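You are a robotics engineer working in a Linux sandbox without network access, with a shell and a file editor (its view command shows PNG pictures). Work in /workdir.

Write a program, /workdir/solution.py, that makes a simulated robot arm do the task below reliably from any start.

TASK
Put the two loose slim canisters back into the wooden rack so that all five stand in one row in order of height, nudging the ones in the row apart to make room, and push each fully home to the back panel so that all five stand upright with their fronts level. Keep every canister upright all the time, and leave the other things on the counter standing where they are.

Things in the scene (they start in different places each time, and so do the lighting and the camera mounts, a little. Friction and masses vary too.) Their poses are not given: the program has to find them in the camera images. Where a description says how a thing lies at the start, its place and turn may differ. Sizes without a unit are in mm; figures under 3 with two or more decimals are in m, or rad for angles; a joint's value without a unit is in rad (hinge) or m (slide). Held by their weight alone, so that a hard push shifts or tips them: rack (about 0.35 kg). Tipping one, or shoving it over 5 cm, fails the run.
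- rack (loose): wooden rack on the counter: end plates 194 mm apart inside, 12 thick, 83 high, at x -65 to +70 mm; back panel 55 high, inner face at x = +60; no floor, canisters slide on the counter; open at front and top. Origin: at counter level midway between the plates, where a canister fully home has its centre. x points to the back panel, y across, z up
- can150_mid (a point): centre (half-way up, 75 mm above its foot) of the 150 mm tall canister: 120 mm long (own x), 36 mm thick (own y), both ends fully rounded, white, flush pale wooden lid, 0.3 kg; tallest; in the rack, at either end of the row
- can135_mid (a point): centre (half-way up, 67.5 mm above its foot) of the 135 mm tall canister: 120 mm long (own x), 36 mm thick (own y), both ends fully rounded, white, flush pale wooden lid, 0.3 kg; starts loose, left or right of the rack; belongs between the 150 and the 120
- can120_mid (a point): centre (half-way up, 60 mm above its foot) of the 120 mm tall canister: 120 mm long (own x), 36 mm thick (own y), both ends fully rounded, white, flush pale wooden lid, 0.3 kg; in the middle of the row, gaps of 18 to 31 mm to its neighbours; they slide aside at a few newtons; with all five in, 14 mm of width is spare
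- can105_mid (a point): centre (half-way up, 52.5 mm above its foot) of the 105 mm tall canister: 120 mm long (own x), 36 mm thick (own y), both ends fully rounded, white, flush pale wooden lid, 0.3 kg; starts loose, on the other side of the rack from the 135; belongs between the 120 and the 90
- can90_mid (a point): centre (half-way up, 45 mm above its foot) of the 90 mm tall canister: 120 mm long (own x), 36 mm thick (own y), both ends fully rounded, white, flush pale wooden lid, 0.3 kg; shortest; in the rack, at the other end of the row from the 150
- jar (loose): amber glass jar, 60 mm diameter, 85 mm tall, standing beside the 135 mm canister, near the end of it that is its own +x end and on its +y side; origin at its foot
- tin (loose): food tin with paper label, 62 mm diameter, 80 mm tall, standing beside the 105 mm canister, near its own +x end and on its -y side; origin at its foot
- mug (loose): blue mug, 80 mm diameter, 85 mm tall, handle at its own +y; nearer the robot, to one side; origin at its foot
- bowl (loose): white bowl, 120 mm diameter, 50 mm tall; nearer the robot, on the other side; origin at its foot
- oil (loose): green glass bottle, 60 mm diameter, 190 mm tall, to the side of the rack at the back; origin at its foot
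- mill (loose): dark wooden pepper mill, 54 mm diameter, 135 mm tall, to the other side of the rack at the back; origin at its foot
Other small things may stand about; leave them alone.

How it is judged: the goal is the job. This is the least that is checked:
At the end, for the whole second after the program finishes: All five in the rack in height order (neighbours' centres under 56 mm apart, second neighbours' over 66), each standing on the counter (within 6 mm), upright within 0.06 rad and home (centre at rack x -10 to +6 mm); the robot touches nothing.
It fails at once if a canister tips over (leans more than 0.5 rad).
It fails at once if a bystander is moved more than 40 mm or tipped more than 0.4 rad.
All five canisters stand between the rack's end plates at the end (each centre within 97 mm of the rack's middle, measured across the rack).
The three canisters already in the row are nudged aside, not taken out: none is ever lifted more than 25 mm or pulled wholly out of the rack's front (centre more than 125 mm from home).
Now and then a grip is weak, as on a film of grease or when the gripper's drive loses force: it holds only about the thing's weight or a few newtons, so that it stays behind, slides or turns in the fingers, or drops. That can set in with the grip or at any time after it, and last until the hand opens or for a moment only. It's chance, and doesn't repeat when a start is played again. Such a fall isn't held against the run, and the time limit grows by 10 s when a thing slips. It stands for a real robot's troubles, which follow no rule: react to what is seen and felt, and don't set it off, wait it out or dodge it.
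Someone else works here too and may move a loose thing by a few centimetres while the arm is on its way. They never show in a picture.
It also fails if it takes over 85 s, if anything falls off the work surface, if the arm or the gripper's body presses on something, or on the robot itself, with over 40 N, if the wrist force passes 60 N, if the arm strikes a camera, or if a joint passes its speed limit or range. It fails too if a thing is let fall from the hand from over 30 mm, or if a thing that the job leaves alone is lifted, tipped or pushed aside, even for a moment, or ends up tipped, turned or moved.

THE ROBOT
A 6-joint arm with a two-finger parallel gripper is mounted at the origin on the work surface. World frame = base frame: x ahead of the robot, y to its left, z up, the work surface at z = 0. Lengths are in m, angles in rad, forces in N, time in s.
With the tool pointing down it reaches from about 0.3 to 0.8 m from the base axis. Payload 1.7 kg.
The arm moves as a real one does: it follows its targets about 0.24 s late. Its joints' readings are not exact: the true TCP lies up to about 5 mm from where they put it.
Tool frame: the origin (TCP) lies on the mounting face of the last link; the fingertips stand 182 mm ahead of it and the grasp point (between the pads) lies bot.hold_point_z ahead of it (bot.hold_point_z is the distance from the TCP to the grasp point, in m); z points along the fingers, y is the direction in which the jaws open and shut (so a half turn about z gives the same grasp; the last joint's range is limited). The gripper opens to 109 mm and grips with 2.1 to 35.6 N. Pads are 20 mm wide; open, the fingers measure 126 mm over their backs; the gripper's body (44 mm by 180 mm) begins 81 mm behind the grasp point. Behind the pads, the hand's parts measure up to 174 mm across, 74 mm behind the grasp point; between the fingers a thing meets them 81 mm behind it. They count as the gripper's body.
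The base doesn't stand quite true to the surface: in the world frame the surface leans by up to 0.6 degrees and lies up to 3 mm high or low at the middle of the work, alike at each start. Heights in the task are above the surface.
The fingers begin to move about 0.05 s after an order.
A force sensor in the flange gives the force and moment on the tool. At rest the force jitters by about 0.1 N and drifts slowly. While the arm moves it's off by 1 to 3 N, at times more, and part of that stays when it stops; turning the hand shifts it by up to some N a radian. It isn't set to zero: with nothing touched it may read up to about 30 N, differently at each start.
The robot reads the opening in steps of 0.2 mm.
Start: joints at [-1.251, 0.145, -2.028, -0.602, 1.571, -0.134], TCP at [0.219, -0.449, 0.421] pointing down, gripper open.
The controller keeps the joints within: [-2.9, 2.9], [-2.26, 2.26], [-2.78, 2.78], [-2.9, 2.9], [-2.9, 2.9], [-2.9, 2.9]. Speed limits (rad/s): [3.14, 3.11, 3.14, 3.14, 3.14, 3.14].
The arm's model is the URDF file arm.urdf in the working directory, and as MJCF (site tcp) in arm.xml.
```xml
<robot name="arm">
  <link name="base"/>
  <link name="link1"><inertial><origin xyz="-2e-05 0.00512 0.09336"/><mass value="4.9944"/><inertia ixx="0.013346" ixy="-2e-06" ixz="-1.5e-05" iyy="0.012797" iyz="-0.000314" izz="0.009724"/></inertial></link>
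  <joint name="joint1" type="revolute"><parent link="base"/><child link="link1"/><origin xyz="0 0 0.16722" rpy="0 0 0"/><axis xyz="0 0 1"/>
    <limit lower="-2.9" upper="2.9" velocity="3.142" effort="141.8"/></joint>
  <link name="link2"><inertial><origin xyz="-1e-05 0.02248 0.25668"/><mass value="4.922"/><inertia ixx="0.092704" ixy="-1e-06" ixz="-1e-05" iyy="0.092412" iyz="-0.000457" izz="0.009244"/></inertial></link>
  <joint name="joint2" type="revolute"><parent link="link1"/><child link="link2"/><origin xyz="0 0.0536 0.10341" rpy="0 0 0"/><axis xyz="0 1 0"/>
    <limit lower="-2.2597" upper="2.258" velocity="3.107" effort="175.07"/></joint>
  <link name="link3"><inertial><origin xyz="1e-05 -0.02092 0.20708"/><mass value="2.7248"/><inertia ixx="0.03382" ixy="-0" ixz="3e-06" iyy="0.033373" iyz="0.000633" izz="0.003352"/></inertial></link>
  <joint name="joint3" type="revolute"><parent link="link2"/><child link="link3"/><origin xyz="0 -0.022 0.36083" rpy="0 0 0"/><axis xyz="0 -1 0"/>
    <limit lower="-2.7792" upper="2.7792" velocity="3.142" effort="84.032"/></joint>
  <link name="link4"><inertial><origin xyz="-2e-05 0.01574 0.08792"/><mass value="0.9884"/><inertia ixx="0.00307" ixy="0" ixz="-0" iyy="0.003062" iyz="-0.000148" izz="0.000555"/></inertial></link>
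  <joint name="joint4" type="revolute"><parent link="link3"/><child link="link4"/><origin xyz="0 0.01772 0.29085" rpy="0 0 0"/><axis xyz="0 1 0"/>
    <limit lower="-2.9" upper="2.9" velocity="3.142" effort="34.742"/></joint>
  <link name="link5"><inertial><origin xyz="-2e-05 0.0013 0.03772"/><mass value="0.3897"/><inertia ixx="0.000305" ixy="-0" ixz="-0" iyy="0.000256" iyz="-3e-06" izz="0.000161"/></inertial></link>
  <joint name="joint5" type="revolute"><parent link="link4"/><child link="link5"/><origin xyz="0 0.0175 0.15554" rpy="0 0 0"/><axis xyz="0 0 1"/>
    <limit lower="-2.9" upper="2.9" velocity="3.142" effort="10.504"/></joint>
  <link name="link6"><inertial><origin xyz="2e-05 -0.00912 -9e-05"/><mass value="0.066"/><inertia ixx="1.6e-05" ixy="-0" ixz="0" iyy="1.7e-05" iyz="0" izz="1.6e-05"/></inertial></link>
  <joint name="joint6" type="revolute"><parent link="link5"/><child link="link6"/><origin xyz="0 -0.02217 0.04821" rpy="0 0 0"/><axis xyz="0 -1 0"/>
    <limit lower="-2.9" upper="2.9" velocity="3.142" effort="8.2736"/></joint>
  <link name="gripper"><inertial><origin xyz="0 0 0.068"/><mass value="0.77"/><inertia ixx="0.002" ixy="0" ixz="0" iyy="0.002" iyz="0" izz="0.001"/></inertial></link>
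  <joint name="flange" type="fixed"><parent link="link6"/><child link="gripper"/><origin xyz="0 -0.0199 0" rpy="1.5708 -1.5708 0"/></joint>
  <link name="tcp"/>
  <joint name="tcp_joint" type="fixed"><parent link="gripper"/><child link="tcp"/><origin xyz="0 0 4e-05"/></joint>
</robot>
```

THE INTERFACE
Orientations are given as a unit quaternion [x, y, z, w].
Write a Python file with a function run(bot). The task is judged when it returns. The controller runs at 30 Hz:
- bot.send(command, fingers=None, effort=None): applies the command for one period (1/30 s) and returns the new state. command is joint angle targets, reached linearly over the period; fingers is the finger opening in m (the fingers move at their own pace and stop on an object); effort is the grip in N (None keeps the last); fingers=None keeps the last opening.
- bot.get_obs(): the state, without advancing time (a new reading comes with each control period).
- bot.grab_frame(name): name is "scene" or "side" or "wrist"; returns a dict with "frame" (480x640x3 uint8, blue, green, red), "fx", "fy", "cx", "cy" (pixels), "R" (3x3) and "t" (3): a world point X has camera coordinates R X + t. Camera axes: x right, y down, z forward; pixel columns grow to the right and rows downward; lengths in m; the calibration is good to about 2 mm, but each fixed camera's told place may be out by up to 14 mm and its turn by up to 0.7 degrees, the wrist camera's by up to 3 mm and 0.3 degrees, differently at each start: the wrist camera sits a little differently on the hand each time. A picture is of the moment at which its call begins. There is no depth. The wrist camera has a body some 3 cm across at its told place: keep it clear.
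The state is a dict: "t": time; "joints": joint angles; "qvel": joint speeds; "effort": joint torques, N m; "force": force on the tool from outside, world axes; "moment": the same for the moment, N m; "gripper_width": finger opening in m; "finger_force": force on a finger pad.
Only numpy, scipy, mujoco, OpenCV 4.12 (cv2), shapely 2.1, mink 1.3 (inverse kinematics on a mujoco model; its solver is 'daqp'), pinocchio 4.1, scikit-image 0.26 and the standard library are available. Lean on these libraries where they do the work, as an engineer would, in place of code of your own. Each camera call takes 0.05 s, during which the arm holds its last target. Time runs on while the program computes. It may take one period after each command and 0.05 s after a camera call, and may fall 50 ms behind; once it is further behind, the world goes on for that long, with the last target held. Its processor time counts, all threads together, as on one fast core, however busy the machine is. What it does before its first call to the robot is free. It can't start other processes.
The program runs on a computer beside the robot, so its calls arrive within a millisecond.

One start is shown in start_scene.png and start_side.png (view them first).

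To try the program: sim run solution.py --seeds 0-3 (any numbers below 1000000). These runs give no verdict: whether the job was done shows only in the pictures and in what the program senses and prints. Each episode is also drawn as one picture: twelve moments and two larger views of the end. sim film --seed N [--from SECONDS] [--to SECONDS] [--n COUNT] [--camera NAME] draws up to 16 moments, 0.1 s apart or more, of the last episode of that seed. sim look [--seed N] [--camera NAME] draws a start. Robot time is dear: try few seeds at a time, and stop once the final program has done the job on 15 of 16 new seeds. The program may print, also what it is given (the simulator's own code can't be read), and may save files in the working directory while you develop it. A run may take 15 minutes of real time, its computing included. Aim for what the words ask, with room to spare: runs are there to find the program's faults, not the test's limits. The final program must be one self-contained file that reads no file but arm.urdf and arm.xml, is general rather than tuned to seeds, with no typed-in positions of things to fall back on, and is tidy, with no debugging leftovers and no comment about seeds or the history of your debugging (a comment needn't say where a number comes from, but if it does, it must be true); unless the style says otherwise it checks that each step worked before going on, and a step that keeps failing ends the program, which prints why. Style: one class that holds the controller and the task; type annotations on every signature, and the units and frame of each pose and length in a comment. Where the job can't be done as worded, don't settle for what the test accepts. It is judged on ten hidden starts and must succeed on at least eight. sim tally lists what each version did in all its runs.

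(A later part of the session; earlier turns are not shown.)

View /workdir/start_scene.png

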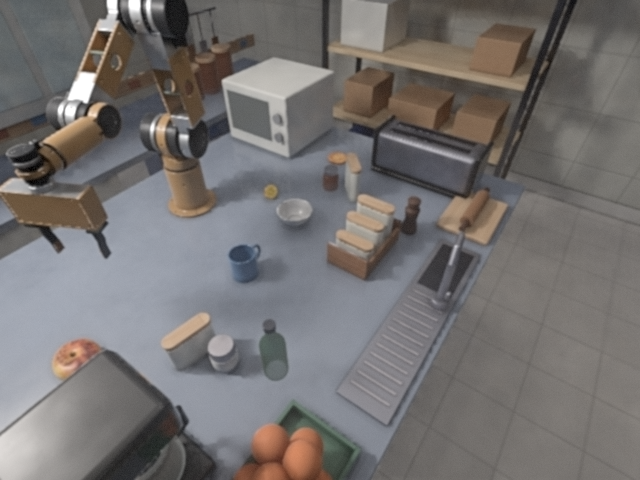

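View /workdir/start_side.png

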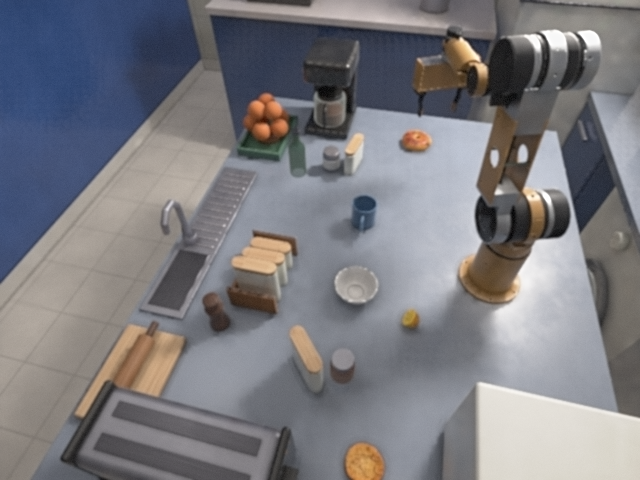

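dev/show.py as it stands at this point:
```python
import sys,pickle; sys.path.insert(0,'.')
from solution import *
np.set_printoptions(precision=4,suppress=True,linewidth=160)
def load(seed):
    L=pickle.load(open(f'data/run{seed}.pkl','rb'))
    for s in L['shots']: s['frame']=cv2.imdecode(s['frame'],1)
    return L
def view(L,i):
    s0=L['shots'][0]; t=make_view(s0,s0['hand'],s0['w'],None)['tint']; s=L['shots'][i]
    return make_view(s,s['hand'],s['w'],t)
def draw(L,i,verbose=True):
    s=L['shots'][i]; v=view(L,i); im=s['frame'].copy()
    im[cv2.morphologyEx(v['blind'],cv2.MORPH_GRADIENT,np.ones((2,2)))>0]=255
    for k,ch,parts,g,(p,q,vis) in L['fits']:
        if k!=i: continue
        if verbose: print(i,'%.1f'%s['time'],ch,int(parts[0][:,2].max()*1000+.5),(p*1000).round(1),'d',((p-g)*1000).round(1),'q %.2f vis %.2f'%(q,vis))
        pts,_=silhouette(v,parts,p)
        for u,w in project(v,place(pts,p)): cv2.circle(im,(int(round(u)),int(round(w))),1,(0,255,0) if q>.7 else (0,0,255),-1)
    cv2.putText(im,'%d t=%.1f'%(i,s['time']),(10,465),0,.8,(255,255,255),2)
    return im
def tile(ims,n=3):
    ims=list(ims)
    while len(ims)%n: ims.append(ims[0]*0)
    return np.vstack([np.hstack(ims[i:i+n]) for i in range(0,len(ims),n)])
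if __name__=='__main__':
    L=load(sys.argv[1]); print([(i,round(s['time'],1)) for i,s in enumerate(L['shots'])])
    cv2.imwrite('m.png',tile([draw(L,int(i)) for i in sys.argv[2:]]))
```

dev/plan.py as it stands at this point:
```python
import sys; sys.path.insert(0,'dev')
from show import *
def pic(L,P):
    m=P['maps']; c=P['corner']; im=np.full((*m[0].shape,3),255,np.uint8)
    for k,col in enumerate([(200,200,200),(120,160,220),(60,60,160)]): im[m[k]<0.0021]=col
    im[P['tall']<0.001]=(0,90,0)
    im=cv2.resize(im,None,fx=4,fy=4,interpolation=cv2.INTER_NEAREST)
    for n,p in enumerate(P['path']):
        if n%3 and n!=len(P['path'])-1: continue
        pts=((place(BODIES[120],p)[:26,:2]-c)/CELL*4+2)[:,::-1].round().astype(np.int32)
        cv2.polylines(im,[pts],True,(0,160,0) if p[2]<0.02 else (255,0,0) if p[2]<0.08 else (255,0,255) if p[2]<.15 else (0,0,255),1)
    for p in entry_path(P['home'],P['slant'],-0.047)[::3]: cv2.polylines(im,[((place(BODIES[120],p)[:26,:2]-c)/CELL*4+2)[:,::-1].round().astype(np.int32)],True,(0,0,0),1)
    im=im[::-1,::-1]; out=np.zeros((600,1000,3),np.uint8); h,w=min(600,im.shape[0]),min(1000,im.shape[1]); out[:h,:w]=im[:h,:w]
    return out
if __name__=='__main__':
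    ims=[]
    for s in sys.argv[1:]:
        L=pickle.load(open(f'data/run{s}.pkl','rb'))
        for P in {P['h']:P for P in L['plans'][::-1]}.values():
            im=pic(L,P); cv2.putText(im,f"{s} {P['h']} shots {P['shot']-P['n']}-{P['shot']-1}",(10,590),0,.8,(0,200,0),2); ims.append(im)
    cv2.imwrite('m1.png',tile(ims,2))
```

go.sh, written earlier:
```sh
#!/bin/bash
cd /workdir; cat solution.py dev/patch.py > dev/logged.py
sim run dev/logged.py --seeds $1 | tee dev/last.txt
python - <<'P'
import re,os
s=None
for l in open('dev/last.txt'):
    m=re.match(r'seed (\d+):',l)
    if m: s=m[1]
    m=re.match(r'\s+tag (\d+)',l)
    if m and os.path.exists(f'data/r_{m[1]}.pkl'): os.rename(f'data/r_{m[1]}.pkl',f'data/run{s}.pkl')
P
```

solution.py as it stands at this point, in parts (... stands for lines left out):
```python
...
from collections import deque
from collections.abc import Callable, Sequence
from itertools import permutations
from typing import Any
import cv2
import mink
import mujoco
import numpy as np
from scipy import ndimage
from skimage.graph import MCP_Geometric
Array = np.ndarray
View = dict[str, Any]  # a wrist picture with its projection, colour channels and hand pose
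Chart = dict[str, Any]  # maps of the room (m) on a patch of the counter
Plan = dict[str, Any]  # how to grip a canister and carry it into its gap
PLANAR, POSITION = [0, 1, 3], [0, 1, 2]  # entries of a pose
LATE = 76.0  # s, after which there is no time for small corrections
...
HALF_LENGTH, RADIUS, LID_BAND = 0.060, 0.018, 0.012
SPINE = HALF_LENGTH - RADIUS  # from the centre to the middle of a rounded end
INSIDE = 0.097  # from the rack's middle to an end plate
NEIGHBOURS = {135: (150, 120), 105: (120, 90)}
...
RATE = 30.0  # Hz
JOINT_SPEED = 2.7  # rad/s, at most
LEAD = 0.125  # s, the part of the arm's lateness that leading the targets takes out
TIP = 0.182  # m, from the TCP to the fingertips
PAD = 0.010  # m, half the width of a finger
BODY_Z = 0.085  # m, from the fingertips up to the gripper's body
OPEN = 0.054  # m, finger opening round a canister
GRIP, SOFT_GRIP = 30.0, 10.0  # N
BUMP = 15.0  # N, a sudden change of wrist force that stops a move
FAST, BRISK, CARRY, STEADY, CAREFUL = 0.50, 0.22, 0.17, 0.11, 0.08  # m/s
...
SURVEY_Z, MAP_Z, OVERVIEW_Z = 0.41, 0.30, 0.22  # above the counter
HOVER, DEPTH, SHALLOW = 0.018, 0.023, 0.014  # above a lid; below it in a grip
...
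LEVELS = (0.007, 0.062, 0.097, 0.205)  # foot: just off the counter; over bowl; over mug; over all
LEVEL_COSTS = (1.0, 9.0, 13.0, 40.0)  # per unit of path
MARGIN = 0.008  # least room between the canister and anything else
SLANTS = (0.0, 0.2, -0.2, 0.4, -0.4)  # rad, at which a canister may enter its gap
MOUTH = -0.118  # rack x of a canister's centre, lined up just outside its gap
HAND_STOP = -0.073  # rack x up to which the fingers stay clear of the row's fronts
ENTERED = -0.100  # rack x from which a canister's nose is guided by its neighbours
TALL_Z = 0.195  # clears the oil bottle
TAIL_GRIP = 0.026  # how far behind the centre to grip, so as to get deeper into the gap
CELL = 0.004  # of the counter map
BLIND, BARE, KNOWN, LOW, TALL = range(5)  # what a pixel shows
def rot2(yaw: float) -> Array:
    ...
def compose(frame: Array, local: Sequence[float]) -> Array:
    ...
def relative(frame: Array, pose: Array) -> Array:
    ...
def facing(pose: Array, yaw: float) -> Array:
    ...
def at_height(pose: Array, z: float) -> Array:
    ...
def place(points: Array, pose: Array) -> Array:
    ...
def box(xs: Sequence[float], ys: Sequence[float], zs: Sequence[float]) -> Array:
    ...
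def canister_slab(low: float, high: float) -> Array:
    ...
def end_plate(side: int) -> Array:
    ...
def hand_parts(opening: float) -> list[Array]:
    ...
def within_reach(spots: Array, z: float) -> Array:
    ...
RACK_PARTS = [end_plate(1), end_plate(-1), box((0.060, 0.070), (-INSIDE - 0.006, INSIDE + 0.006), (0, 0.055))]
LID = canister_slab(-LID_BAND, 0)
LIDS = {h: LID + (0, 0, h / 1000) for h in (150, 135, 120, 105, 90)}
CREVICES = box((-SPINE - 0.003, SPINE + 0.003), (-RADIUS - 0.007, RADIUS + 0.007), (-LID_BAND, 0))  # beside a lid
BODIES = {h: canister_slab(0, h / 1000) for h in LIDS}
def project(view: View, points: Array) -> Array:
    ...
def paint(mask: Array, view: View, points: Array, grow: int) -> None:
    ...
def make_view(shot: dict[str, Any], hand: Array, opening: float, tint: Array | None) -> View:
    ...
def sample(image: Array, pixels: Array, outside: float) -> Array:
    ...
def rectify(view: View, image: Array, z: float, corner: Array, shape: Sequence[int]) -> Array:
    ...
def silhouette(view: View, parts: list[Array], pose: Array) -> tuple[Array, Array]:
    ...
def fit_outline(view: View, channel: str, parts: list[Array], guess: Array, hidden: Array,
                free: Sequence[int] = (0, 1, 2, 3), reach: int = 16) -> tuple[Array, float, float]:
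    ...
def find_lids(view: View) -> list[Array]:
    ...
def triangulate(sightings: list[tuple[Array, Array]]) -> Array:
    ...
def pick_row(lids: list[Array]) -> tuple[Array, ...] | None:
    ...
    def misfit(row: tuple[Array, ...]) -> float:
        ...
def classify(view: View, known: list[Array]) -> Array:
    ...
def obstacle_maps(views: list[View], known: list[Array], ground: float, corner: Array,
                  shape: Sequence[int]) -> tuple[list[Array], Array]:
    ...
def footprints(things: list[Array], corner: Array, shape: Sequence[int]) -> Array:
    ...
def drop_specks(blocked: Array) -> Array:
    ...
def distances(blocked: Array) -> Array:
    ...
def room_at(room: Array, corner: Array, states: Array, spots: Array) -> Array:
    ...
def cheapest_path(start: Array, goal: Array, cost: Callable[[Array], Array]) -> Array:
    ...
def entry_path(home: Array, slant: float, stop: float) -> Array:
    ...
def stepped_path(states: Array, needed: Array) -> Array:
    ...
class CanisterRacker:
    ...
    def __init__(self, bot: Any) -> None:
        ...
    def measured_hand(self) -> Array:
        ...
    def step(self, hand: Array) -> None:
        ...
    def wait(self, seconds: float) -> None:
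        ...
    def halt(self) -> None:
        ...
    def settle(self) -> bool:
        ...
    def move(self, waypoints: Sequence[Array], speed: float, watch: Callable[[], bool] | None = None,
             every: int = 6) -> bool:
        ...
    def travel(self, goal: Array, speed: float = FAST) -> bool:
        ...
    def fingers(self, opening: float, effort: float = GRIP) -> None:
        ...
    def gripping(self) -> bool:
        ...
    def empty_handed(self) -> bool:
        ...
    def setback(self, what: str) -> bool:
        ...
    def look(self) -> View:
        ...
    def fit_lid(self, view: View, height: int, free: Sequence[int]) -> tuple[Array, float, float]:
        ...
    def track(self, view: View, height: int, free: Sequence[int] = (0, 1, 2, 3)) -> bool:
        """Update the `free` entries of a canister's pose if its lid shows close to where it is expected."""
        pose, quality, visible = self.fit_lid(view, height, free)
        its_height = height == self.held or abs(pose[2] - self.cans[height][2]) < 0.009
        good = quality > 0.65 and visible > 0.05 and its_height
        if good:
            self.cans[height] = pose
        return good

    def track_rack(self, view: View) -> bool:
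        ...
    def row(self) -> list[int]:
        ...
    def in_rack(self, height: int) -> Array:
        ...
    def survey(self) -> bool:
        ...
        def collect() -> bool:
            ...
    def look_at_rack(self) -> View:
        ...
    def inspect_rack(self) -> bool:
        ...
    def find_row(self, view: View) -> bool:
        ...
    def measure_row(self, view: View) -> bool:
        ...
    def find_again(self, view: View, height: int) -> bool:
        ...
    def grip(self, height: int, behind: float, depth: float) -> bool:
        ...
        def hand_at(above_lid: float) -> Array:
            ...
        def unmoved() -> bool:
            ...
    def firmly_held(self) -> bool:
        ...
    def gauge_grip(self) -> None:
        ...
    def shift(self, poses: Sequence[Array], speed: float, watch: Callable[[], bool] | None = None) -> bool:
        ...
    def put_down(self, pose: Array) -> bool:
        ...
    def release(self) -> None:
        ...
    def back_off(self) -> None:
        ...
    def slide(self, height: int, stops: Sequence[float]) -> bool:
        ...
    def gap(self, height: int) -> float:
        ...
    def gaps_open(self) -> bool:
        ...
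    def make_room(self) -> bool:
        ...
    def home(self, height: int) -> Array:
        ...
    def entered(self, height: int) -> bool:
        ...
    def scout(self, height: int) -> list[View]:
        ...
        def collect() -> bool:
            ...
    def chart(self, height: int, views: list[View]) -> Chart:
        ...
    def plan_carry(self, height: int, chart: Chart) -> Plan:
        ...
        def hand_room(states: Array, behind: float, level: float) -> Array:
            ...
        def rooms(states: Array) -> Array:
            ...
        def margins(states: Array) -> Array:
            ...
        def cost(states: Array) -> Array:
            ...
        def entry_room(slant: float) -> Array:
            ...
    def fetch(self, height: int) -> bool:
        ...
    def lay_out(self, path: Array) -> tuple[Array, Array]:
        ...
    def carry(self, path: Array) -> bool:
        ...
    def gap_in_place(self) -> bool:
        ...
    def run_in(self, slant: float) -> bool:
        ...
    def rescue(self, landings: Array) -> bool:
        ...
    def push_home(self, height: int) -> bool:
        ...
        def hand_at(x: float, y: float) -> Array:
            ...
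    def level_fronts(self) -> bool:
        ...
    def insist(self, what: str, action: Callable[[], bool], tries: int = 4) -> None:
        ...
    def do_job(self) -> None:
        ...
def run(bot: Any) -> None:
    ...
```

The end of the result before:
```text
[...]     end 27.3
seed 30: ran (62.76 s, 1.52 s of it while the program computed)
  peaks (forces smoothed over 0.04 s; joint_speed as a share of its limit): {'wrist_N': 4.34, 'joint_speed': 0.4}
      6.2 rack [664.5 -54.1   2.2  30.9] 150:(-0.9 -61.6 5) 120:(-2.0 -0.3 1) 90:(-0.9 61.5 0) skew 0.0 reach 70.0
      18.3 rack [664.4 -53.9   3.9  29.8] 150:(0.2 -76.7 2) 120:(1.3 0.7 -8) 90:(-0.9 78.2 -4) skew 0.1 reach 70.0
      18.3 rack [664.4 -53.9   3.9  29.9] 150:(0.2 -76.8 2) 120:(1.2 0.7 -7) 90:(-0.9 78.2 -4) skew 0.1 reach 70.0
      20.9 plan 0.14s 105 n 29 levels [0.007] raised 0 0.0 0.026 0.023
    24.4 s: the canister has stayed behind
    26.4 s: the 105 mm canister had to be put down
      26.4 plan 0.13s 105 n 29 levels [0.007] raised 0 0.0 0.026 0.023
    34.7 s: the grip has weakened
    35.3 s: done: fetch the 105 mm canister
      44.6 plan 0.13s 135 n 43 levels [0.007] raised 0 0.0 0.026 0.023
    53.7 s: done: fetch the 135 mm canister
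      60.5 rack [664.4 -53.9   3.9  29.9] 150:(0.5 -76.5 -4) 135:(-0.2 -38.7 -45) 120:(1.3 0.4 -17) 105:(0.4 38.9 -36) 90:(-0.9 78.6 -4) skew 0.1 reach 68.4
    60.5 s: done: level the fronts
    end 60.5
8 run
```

```bash
cd /workdir && python - <<'EOF'
import sys; sys.path.insert(0,'dev')
from show import *
ims=[]
for seed in (29,26):
    L=load(seed); a=[i for i,s in enumerate(L['shots']) if 7.5<s['time']<9.5]; print(a)
    ims+=[draw(L,i) for i in (a[0],a[-2],a[-1])]
    g=np.array(L['log']); print(g[(g[:,0]>8.8)&(g[:,0]<9.4)][:,[0,3,14,15]])
cv2.imwrite('m.png',tile(ims))
EOF
```

View /workdir/m.png

```text
[13, 14, 15, 16, 17, 18, 19, 20]
13 7.9 paleness 150 [ 644.6  -37.6    1.3 -118.3] d [-0.9  0.3 -2.9 -7.6] q 0.92 vis 0.79
19 9.0 paleness 150 [ 644.2  -37.5    0.5 -120.1] d [-0.1  0.   0.2 -0.8] q 0.91 vis 0.50
20 9.3 paleness 150 [ 645.3  -37.2   10.9 -119. ] d [ 1.1  0.2 10.4  0. ] q 1.00 vis 0.25
[[ 8.8083  0.1317  0.0541  0.    ]
 [ 8.8417  0.1314  0.0541  0.    ]
 [ 8.925   0.1313  0.0541  0.    ]
 [ 8.9583  0.1313  0.0541  0.    ]
 [ 8.9917  0.1313  0.0541  0.    ]
 [ 9.025   0.1313  0.0541  0.    ]
 [ 9.1083  0.1313  0.0541  0.    ]
 [ 9.1417  0.1313  0.0535  0.    ]
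 [ 9.175   0.1313  0.0505  0.    ]
 [ 9.2083  0.1313  0.0466  0.    ]
 [ 9.2417  0.1313  0.042   0.    ]
 [ 9.275   0.1313  0.037   0.1993]
 [ 9.3083  0.1313  0.0358 29.9598]
 [ 9.3417  0.1313  0.0358 29.9631]]
[13, 14, 15, 16, 17, 18, 19, 20]
13 7.8 paleness 150 [590.7  20.3  -2.8  74. ] d [-1.5  0.1 -5.9 -7.6] q 0.93 vis 0.75
19 8.9 paleness 150 [590.8  20.5  -1.5  70. ] d [-0.3 -0.   0.4 -1.8] q 0.92 vis 0.46
20 9.3 paleness 150 [591.4  21.8   8.   73.6] d [0.7 1.3 9.6 0. ] q 1.00 vis 0.24
[[ 8.825   0.1273  0.0541  0.    ]
 [ 8.8583  0.1272  0.0541  0.    ]
 [ 8.8917  0.1272  0.0541  0.    ]
 [ 8.925   0.1272  0.0541  0.    ]
 [ 9.0083  0.1272  0.0541  0.    ]
 [ 9.0417  0.1272  0.0541  0.    ]
 [ 9.075   0.1272  0.0535  0.    ]
 [ 9.1083  0.1272  0.0505  0.    ]
 [ 9.1417  0.1272  0.0466  0.    ]
 [ 9.175   0.1272  0.042   0.    ]
 [ 9.2083  0.1272  0.037   1.1003]
 [ 9.2417  0.1272  0.0358 29.8687]
 [ 9.275   0.1272  0.0358 29.8709]
 [ 9.3583  0.1272  0.036  29.8857]
 [ 9.3917  0.1272  0.0364  0.0072]]
```

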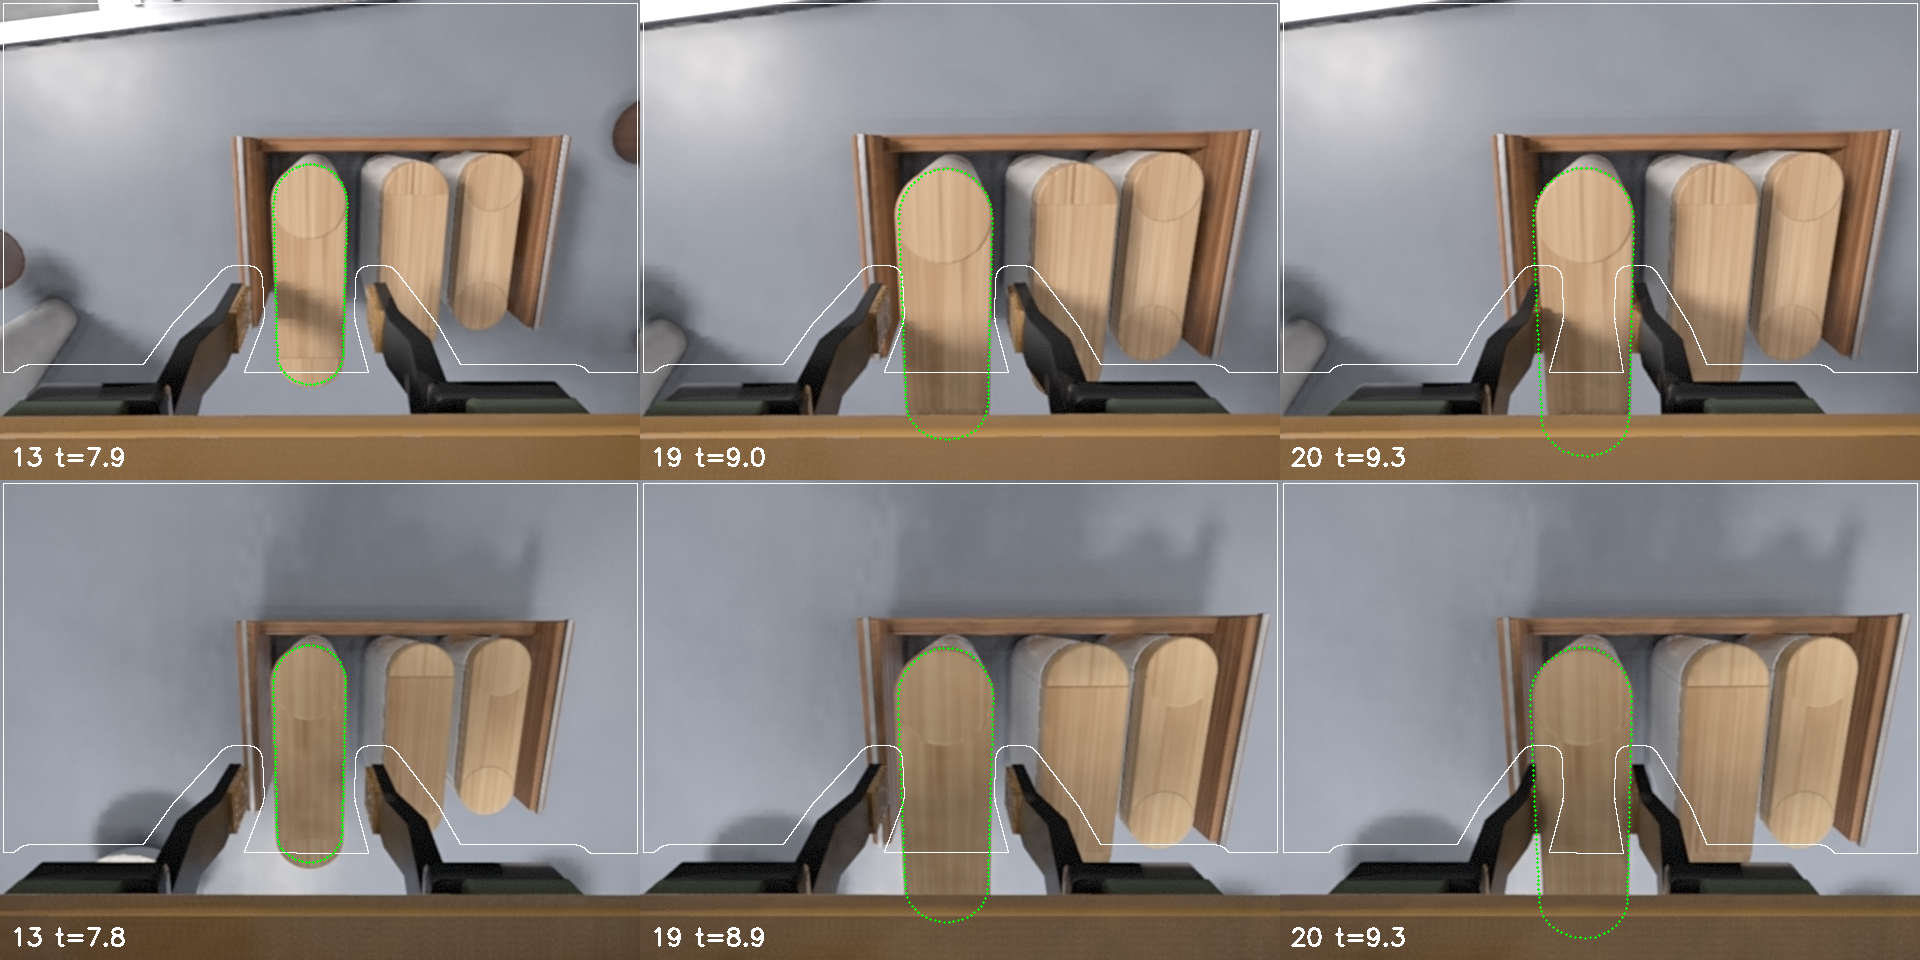

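```bash
cd /workdir && python - <<'EOF'
import pickle,numpy as np
for s in [8,11,14,15,16,17,18,19,20,21,22,23,24,25,26,27,28,30]:
    L=pickle.load(open(f'data/run{s}.pkl','rb')); g=np.array(L['log']); out=[]
    on=np.where((g[1:,16]>0)&(g[:-1,16]==0))[0]+1; off=np.where((g[1:,16]==0)&(g[:-1,16]>0))[0]
    for i,j in zip(on,off):
        f=[f for f in L['fits'] if L['shots'][f[0]]['time']<g[i,0]][-1]
        fz=g[j,13]-g[j-18,13]
        out.append('%d: z %.1f dz %.1f F %.0f |'%(g[i,16],f[3][2]*1e3,(f[4][0][2]-f[3][2])*1e3,fz))
    print(s,*out)
EOF
```

```text
8 150: z 3.8 dz 0.5 F 1 | 120: z 3.2 dz 1.0 F 3 | 135: z 3.5 dz 0.2 F 4 | 105: z 2.6 dz 0.7 F 9 |
11 150: z -0.5 dz 5.7 F -0 | 120: z 1.6 dz 1.2 F 0 | 135: z 0.9 dz -0.1 F 3 | 105: z 4.2 dz 1.2 F 13 |
14 150: z 2.3 dz 5.7 F -0 | 120: z 4.9 dz 0.8 F -1 | 105: z 3.2 dz 0.4 F 0 | 135: z 3.7 dz 0.6 F 4 |
15 150: z 2.4 dz 6.0 F 0 | 120: z 6.3 dz 0.6 F 0 | 105: z 5.8 dz 0.5 F 0 | 135: z 3.1 dz 0.2 F 4 |
16 150: z 2.3 dz 6.3 F 0 | 120: z 4.7 dz 1.4 F -0 | 105: z 3.1 dz -0.6 F 12 | 105: z 6.0 dz 0.6 F 12 | 135: z 3.1 dz -0.1 F -1 |
17 150: z 2.8 dz 4.4 F 6 | 120: z 5.2 dz 1.0 F 1 | 135: z 5.5 dz -0.2 F 4 | 105: z 3.0 dz -0.6 F 3 |
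18 150: z -0.6 dz 6.5 F 0 | 120: z 4.0 dz 1.4 F 1 | 105: z 3.6 dz -0.3 F 4 | 135: z 3.4 dz 0.7 F 2 | 135: z 2.7 dz 0.1 F 4 |
19 150: z -1.3 dz 8.8 F 0 | 120: z 3.5 dz 1.3 F 1 | 105: z 2.7 dz 0.2 F 4 | 135: z 2.3 dz 0.6 F 4 |
20 150: z 2.6 dz 1.1 F 0 | 120: z 3.5 dz 1.0 F 1 | 135: z 2.7 dz -0.1 F -1 | 105: z 3.5 dz 0.2 F -2 |
21 150: z 4.5 dz 1.4 F 0 | 120: z 5.2 dz 1.0 F 0 | 135: z 3.1 dz -0.3 F 4 | 105: z 5.2 dz 0.9 F 6 |
22 150: z 0.5 dz 7.2 F 0 | 120: z 3.4 dz 0.9 F 1 | 135: z 2.7 dz 0.6 F 4 | 105: z 2.2 dz 1.4 F 12 |
23 150: z 6.0 dz 4.3 F 0 | 120: z 6.3 dz -0.2 F -0 | 135: z 5.8 dz -0.5 F 3 | 105: z 4.9 dz 0.5 F 9 |
24 150: z -0.5 dz 4.3 F 0 | 120: z 3.8 dz 0.2 F 1 | 135: z 0.4 dz 0.0 F 0 | 105: z 2.9 dz 0.4 F 1 |
25 150: z 4.4 dz 0.9 F -0 | 120: z 5.2 dz 0.6 F 3 | 105: z 2.4 dz 0.1 F -1 | 135: z 5.3 dz 0.1 F 3 |
26 150: z -1.7 dz 8.5 F 0 | 120: z 4.1 dz 0.2 F -0 | 105: z 4.9 dz 0.8 F 13 | 135: z 1.7 dz 0.1 F 4 |
27 150: z 1.4 dz 1.9 F 4 | 120: z 2.0 dz 0.5 F -0 | 105: z 3.4 dz 1.0 F 6 | 135: z 0.9 dz 0.1 F 1 |
28 150: z 1.3 dz 6.5 F -1 | 150: z 1.7 dz 6.7 F 0 | 120: z 3.4 dz 0.6 F 1 | 135: z 0.5 dz 0.1 F 3 | 135: z 0.5 dz 0.1 F 6 | 105: z 3.2 dz 0.1 F 4 |
30 150: z 1.1 dz 2.2 F -0 | 120: z 3.9 dz 0.6 F 1 | 105: z 3.3 dz 0.4 F 2 | 105: z 3.2 dz 0.6 F -0 | 135: z 1.0 dz 0.8 F 4 |
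```

```bash
cd /workdir && cat > /tmp/e11.py <<'EOF'
exec(open('dev/ed.py').read())
rep("""        pose, quality, visible = self.fit_lid(view, height, free)
        its_height""","""        if height in (150, 90):  # against an end plate, a lid's width shows too poorly to tell its height
            free = [entry for entry in free if entry != 2]
        pose, quality, visible = self.fit_lid(view, height, free)
        its_height""")
save()
EOF
python /tmp/e11.py; dev/go.sh 29,31,32,33,34,35,36,37 | grep -v "drawn\|done: \(find\|push\|make\)\|printed\|tag"
```

```text
seed 29: ran (57.36 s, 1.69 s of it while the program computed)
  peaks (forces smoothed over 0.04 s; joint_speed as a share of its limit): {'wrist_N': 4.45, 'joint_speed': 0.56}
      6.4 rack [ 642.   -96.4    4.3 -105.3] 150:(-2.7 58.5 -5) 120:(-3.4 -0.1 -4) 90:(-1.2 -56.8 -0) skew 0.0 reach 70.0
      18.4 rack [ 641.9  -97.5    5.5 -103. ] 150:(0.8 77.6 1) 120:(1.0 0.0 1) 90:(-0.4 -77.9 1) skew 0.1 reach 70.0
      18.4 rack [ 641.9  -97.5    5.5 -103.4] 150:(0.8 77.6 0) 120:(0.7 0.0 2) 90:(-0.3 -77.9 2) skew 0.1 reach 70.0
      21.2 plan 0.18s 105 n 30 levels [0.007] raised 0 0.0 0.026 0.023
    30.3 s: done: fetch the 105 mm canister
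      39.6 plan 0.13s 135 n 31 levels [0.007] raised 0 0.0 0.026 0.023
    48.2 s: done: fetch the 135 mm canister
      54.9 rack [ 641.9  -97.5    5.5 -103.3] 150:(0.9 77.5 1) 135:(-0.4 40.3 -12) 120:(1.1 0.5 20) 105:(0.3 -38.8 -17) 90:(-0.2 -78.5 -5) skew -0.0 reach 67.8
    54.9 s: done: level the fronts
    end 54.9
seed 31: ran (59.9 s, 1.75 s of it while the program computed)
  peaks (forces smoothed over 0.04 s; joint_speed as a share of its limit): {'wrist_N': 7.58, 'joint_speed': 0.55}
      6.2 rack [656.2 -42.6   2.2 -23.4] 150:(-1.2 58.7 -2) 120:(-0.4 0.3 0) 90:(-1.5 -60.8 -1) skew 0.0 reach 70.0
      18.6 rack [656.1 -44.9   1.8 -24.9] 150:(0.7 79.2 -6) 120:(0.4 0.6 -2) 90:(-0.7 -77.7 9) skew -2.0 reach 70.0
      18.6 rack [656.1 -44.9   1.8 -24.8] 150:(0.6 79.2 -6) 120:(0.3 0.7 -2) 90:(-0.7 -77.8 7) skew -2.0 reach 70.0
      21.6 plan 0.16s 135 n 34 levels [0.007] raised 0 0.0 0.026 0.023
    31.2 s: done: fetch the 135 mm canister
      41.3 plan 0.18s 105 n 38 levels [0.007] raised 0 0.0 0.026 0.023
    51.0 s: done: fetch the 105 mm canister
      57.3 rack [656.8 -44.9   1.8 -26.8] 150:(-0.3 79.2 -1) 135:(0.2 38.4 -20) 120:(-0.4 1.3 10) 105:(0.1 -39.5 -20) 90:(-1.2 -77.8 9) skew -1.8 reach 69.6
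    57.3 s: done: level the fronts
    end 57.3
seed 32: ran (68.85 s, 1.97 s of it while the program computed)
  peaks (forces smoothed over 0.04 s; joint_speed as a share of its limit): {'wrist_N': 6.04, 'joint_speed': 0.49}
      5.7 rack [598.6  82.3   6.8 -91. ] 150:(-0.6 -56.5 -9) 120:(0.4 0.0 -4) 90:(-0.1 62.8 -1) skew 0.0 reach 70.0
      17.6 rack [599.1  82.8   4.2 -90.8] 150:(-0.9 -78.4 -8) 120:(-0.2 -0.8 -10) 90:(-2.2 77.6 -10) skew 0.7 reach 70.0
      17.7 rack [599.1  82.8   4.2 -90.9] 150:(-1.0 -78.5 -8) 120:(-0.3 -0.8 -12) 90:(-2.0 77.7 -7) skew 0.7 reach 70.0
      20.0 plan 0.19s 105 n 44 levels [0.007] raised 0 0.4 0.026 0.023
    31.4 s: done: fetch the 105 mm canister
      40.2 plan 0.14s 135 n 44 levels [0.007] raised 0 0.0 0.026 0.023
    43.5 s: the canister has stayed behind
    45.3 s: the 135 mm canister had to be put down
      MOVED 135 [-9.  3.  1. -7.]
      45.3 plan 0.15s 135 n 44 levels [0.007] raised 0 0.0 0.026 0.023
    55.7 s: done: fetch the 135 mm canister
      66.1 rack [599.2  82.7   4.2 -90.4] 150:(-1.1 -78.3 -8) 135:(-1.2 -41.3 12) 120:(-0.4 -0.4 -9) 105:(-0.3 37.8 19) 90:(-0.3 77.3 4) skew 1.0 reach 69.8
    66.1 s: done: level the fronts
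    end 66.1
seed 33: ran (67.47 s, 1.7 s of it while the program computed)
  peaks (forces smoothed over 0.04 s; joint_speed as a share of its limit): {'wrist_N': 8.41, 'joint_speed': 0.4}
      6.0 rack [ 680.6  124.3    1.3 -121.2] 150:(-2.2 61.0 0) 120:(-3.2 1.7 1) 90:(-3.6 -60.0 -1) skew 0.0 reach 70.0
      18.1 rack [ 681.7  122.8    1.2 -123. ] 150:(-0.3 79.5 -10) 120:(0.4 1.3 2) 90:(-3.5 -78.2 1) skew 0.1 reach 70.0
      18.1 rack [ 681.7  122.8    1.2 -122.9] 150:(-0.3 79.5 -10) 120:(0.4 1.3 2) 90:(-3.5 -78.2 1) skew 0.1 reach 70.0
      21.1 plan 0.21s 105 n 31 levels [0.007] raised 0 0.0 0.026 0.023
    25.0 s: the grip has weakened
    26.8 s: the 105 mm canister had to be put down
      26.8 plan 0.18s 105 n 31 levels [0.007] raised 0 0.0 0.026 0.023
    35.8 s: done: fetch the 105 mm canister
      44.4 plan 0.23s 135 n 49 levels [0.007] raised 0 0.0 0.026 0.023
    54.4 s: done: fetch the 135 mm canister
      65.0 rack [ 682.7  120.9    1.2 -112.3] 150:(-0.7 81.1 -9) 135:(0.3 42.4 39) 120:(-0.8 3.5 -1) 105:(-0.7 -37.2 16) 90:(-0.2 -77.5 5) skew 0.2 reach 71.4
    65.0 s: done: level the fronts
    end 65.0
seed 34: ran (56.57 s, 1.65 s of it while the program computed)
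  peaks (forces smoothed over 0.04 s; joint_speed as a share of its limit): {'wrist_N': 4.77, 'joint_speed': 0.61}
      5.7 rack [611.1   2.7   5.5  58.2] 150:(-0.9 -61.2 0) 120:(-1.3 2.5 -3) 90:(-1.5 61.5 -0) skew 0.0 reach 70.0
      17.6 rack [611.4   2.    4.6  56.3] 150:(-0.2 -77.0 4) 120:(0.6 0.7 6) 90:(-1.9 78.2 0) skew 1.2 reach 70.0
      17.7 rack [611.4   2.    4.6  56.4] 150:(-0.2 -77.0 4) 120:(0.5 0.7 6) 90:(-1.9 78.3 1) skew 1.2 reach 70.0
      20.0 plan 0.15s 105 n 25 levels [0.007] raised 0 0.0 0.026 0.023
    29.6 s: done: fetch the 105 mm canister
      38.2 plan 0.11s 135 n 34 levels [0.007] raised 0 0.0 0.026 0.023
    47.7 s: done: fetch the 135 mm canister
      54.0 rack [611.4   2.    4.6  56.1] 150:(-0.1 -77.2 4) 135:(-0.0 -38.8 -30) 120:(0.6 0.8 -9) 105:(0.2 39.0 -33) 90:(-1.8 78.8 -3) skew 1.6 reach 67.2
    54.0 s: done: level the fronts
    end 54.0
seed 35: ran (62.16 s, 1.82 s of it while the program computed)
  peaks (forces smoothed over 0.04 s; joint_speed as a share of its limit): {'wrist_N': 6.6, 'joint_speed': 0.64}
      5.9 rack [651.7  75.9  -1.8 190.5] 150:(-1.3 -63.6 1) 120:(-2.1 0.0 -5) 90:(-4.1 55.9 2) skew 0.0 reach 70.0
      17.8 rack [652.4  76.9  -1.9 189.8] 150:(-0.4 -80.1 3) 120:(-0.8 -0.9 1) 90:(-5.8 78.0 -2) skew -0.2 reach 70.0
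      17.9 rack [652.4  76.9  -1.9 189.7] 150:(-0.4 -80.1 4) 120:(-0.8 -0.9 2) 90:(-5.7 78.0 -2) skew -0.2 reach 70.0
      20.4 plan 0.21s 135 n 32 levels [0.007] raised 0 0.0 0.026 0.023
    29.4 s: done: fetch the 135 mm canister
      38.9 plan 0.29s 105 n 52 levels [0.007] raised 0 0.0 0.026 0.023
    49.5 s: done: fetch the 105 mm canister
      59.6 rack [653.4  77.2  -1.9 188.4] 150:(-1.4 -80.3 5) 135:(-0.4 -40.6 -14) 120:(-1.9 -1.0 -2) 105:(-0.3 38.1 -9) 90:(-0.6 77.6 7) skew -0.2 reach 66.2
    59.6 s: done: level the fronts
    end 59.6
seed 36: ran (66.75 s, 1.73 s of it while the program computed)
  peaks (forces smoothed over 0.04 s; joint_speed as a share of its limit): {'wrist_N': 8.26, 'joint_speed': 0.4}
      6.3 rack [544.2 -67.6   0.2 -49.1] 150:(-2.0 62.1 -0) 120:(-3.9 -0.4 -0) 90:(-2.8 -56.5 -1) skew 0.0 reach 70.0
      18.3 rack [544.6 -68.6   2.3 -53.1] 150:(0.3 78.3 5) 120:(0.2 -0.6 9) 90:(-2.3 -78.2 11) skew -0.9 reach 70.0
      18.3 rack [544.6 -68.6   2.3 -52.6] 150:(0.4 78.3 5) 120:(0.2 -0.6 8) 90:(-2.3 -78.2 11) skew -0.9 reach 70.0
      20.6 plan 0.12s 135 n 32 levels [0.007, 0.062, 0.097] raised 25 0.0 0.0 0.023
    30.4 s: done: fetch the 135 mm canister
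      40.9 plan 0.23s 105 n 56 levels [0.007, 0.097] raised 5 0.0 0.026 0.023
    54.6 s: done: fetch the 105 mm canister
      64.2 rack [545.8 -68.7   2.3 -53. ] 150:(-0.9 78.3 6) 135:(-0.7 39.5 -3) 120:(-1.2 -0.9 -3) 105:(0.1 -39.6 -9) 90:(-0.1 -78.0 -1) skew -0.9 reach 69.1
    64.2 s: done: level the fronts
    end 64.2
seed 37: ran (63.03 s, 1.88 s of it while the program computed)
  peaks (forces smoothed over 0.04 s; joint_speed as a share of its limit): {'wrist_N': 5.47, 'joint_speed': 0.43}
      5.5 rack [596.6 115.7   1.6  80.3] 150:(-2.9 -62.8 -6) 120:(-3.0 -3.1 -8) 90:(-2.5 59.3 0) skew 0.0 reach 70.0
      17.3 rack [597.4 115.4   1.3  80.2] 150:(-0.4 -78.2 -7) 120:(0.1 0.0 -13) 90:(-3.6 78.3 -8) skew 1.1 reach 70.0
      17.4 rack [597.4 115.4   1.3  80.3] 150:(-0.4 -78.2 -7) 120:(0.1 0.0 -13) 90:(-3.5 78.2 -6) skew 1.1 reach 70.0
      19.7 plan 0.14s 105 n 32 levels [0.007] raised 0 0.4 0.026 0.023
    29.7 s: done: fetch the 105 mm canister
      39.2 plan 0.21s 135 n 54 levels [0.007] raised 0 0.0 0.026 0.023
    50.3 s: done: fetch the 135 mm canister
      60.4 rack [597.4 115.4   1.3  79.7] 150:(-0.4 -78.2 -6) 135:(0.1 -40.3 -17) 120:(0.1 0.2 -8) 105:(0.1 38.3 22) 90:(0.5 77.8 8) skew 1.0 reach 68.6
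    60.4 s: done: level the fronts
    end 60.4
8 run
```

```bash
cd /workdir && sim tally | tail -9; python dev/plan.py 36 37 32 && python - <<'EOF'
import pickle,numpy as np
for s in [8,16,25,26,27,28,29,30,31,32,33,34,35,36,37]:
    g=np.array(pickle.load(open(f'/workdir/data/run{s}.pkl','rb'))['log']); print(s,'q3 %.3f q6 %.2f %.2f'%(g[:,7].min(),g[:,10].min(),g[:,10].max()),end=' | ')
EOF
```

View /workdir/m1.png

```text
version 10, dev/logged.py: 7 runs, on seeds 6,8-13; peak wrist force 11 N, highest fall 1 mm, largest shift of a thing to be left alone 0 mm
version 11, dev/logged.py: 6 runs, on seeds 8,11,14-17; peak wrist force 10 N, highest fall 1 mm, largest shift of a thing to be left alone 0 mm
version 12, dev/logged.py: 6 runs, on seeds 8,18-22; peak wrist force 43 N, highest fall 1 mm, largest shift of a thing to be left alone 0 mm
version 13, dev/logged.py: 5 runs, on seeds 18-19,21,23-24; peak wrist force 6 N, highest fall 1 mm, largest shift of a thing to be left alone 0 mm
version 14, dev/p1.py: 1 runs, on seeds 20; peak wrist force 7 N, highest fall 1 mm, largest shift of a thing to be left alone 0 mm
version 15, dev/p2.py: 1 runs, on seeds 14; peak wrist force 7 N, highest fall 0 mm, largest shift of a thing to be left alone 0 mm
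version 16, dev/logged.py: 8 runs, on seeds 8,16,25-30; peak wrist force 10 N, highest fall 1 mm, largest shift of a thing to be left alone 0 mm
version 17, dev/logged.py: 8 runs, on seeds 29,31-37; peak wrist force 8 N, highest fall 1 mm, largest shift of a thing to be left alone 0 mm
The program as it stands hasn't run.
8 q3 -2.675 q6 -1.82 1.29 | 16 q3 -2.505 q6 -1.18 -0.01 | 25 q3 -2.437 q6 -2.02 0.39 | 26 q3 -2.471 q6 -1.00 1.67 | 27 q3 -2.249 q6 -0.14 1.02 | 28 q3 -2.317 q6 -1.52 0.27 | 29 q3 -2.246 q6 -1.98 1.15 | 30 q3 -2.266 q6 -0.42 0.37 | 31 q3 -2.201 q6 -1.88 1.70 | 32 q3 -2.482 q6 -1.42 1.67 | 33 q3 -2.256 q6 -1.01 1.02 | 34 q3 -2.543 q6 -2.07 -0.07 | 35 q3 -2.366 q6 -0.31 1.61 | 36 q3 -2.667 q6 -1.14 0.32 | 37 q3 -2.421 q6 -2.31 0.15 |
```

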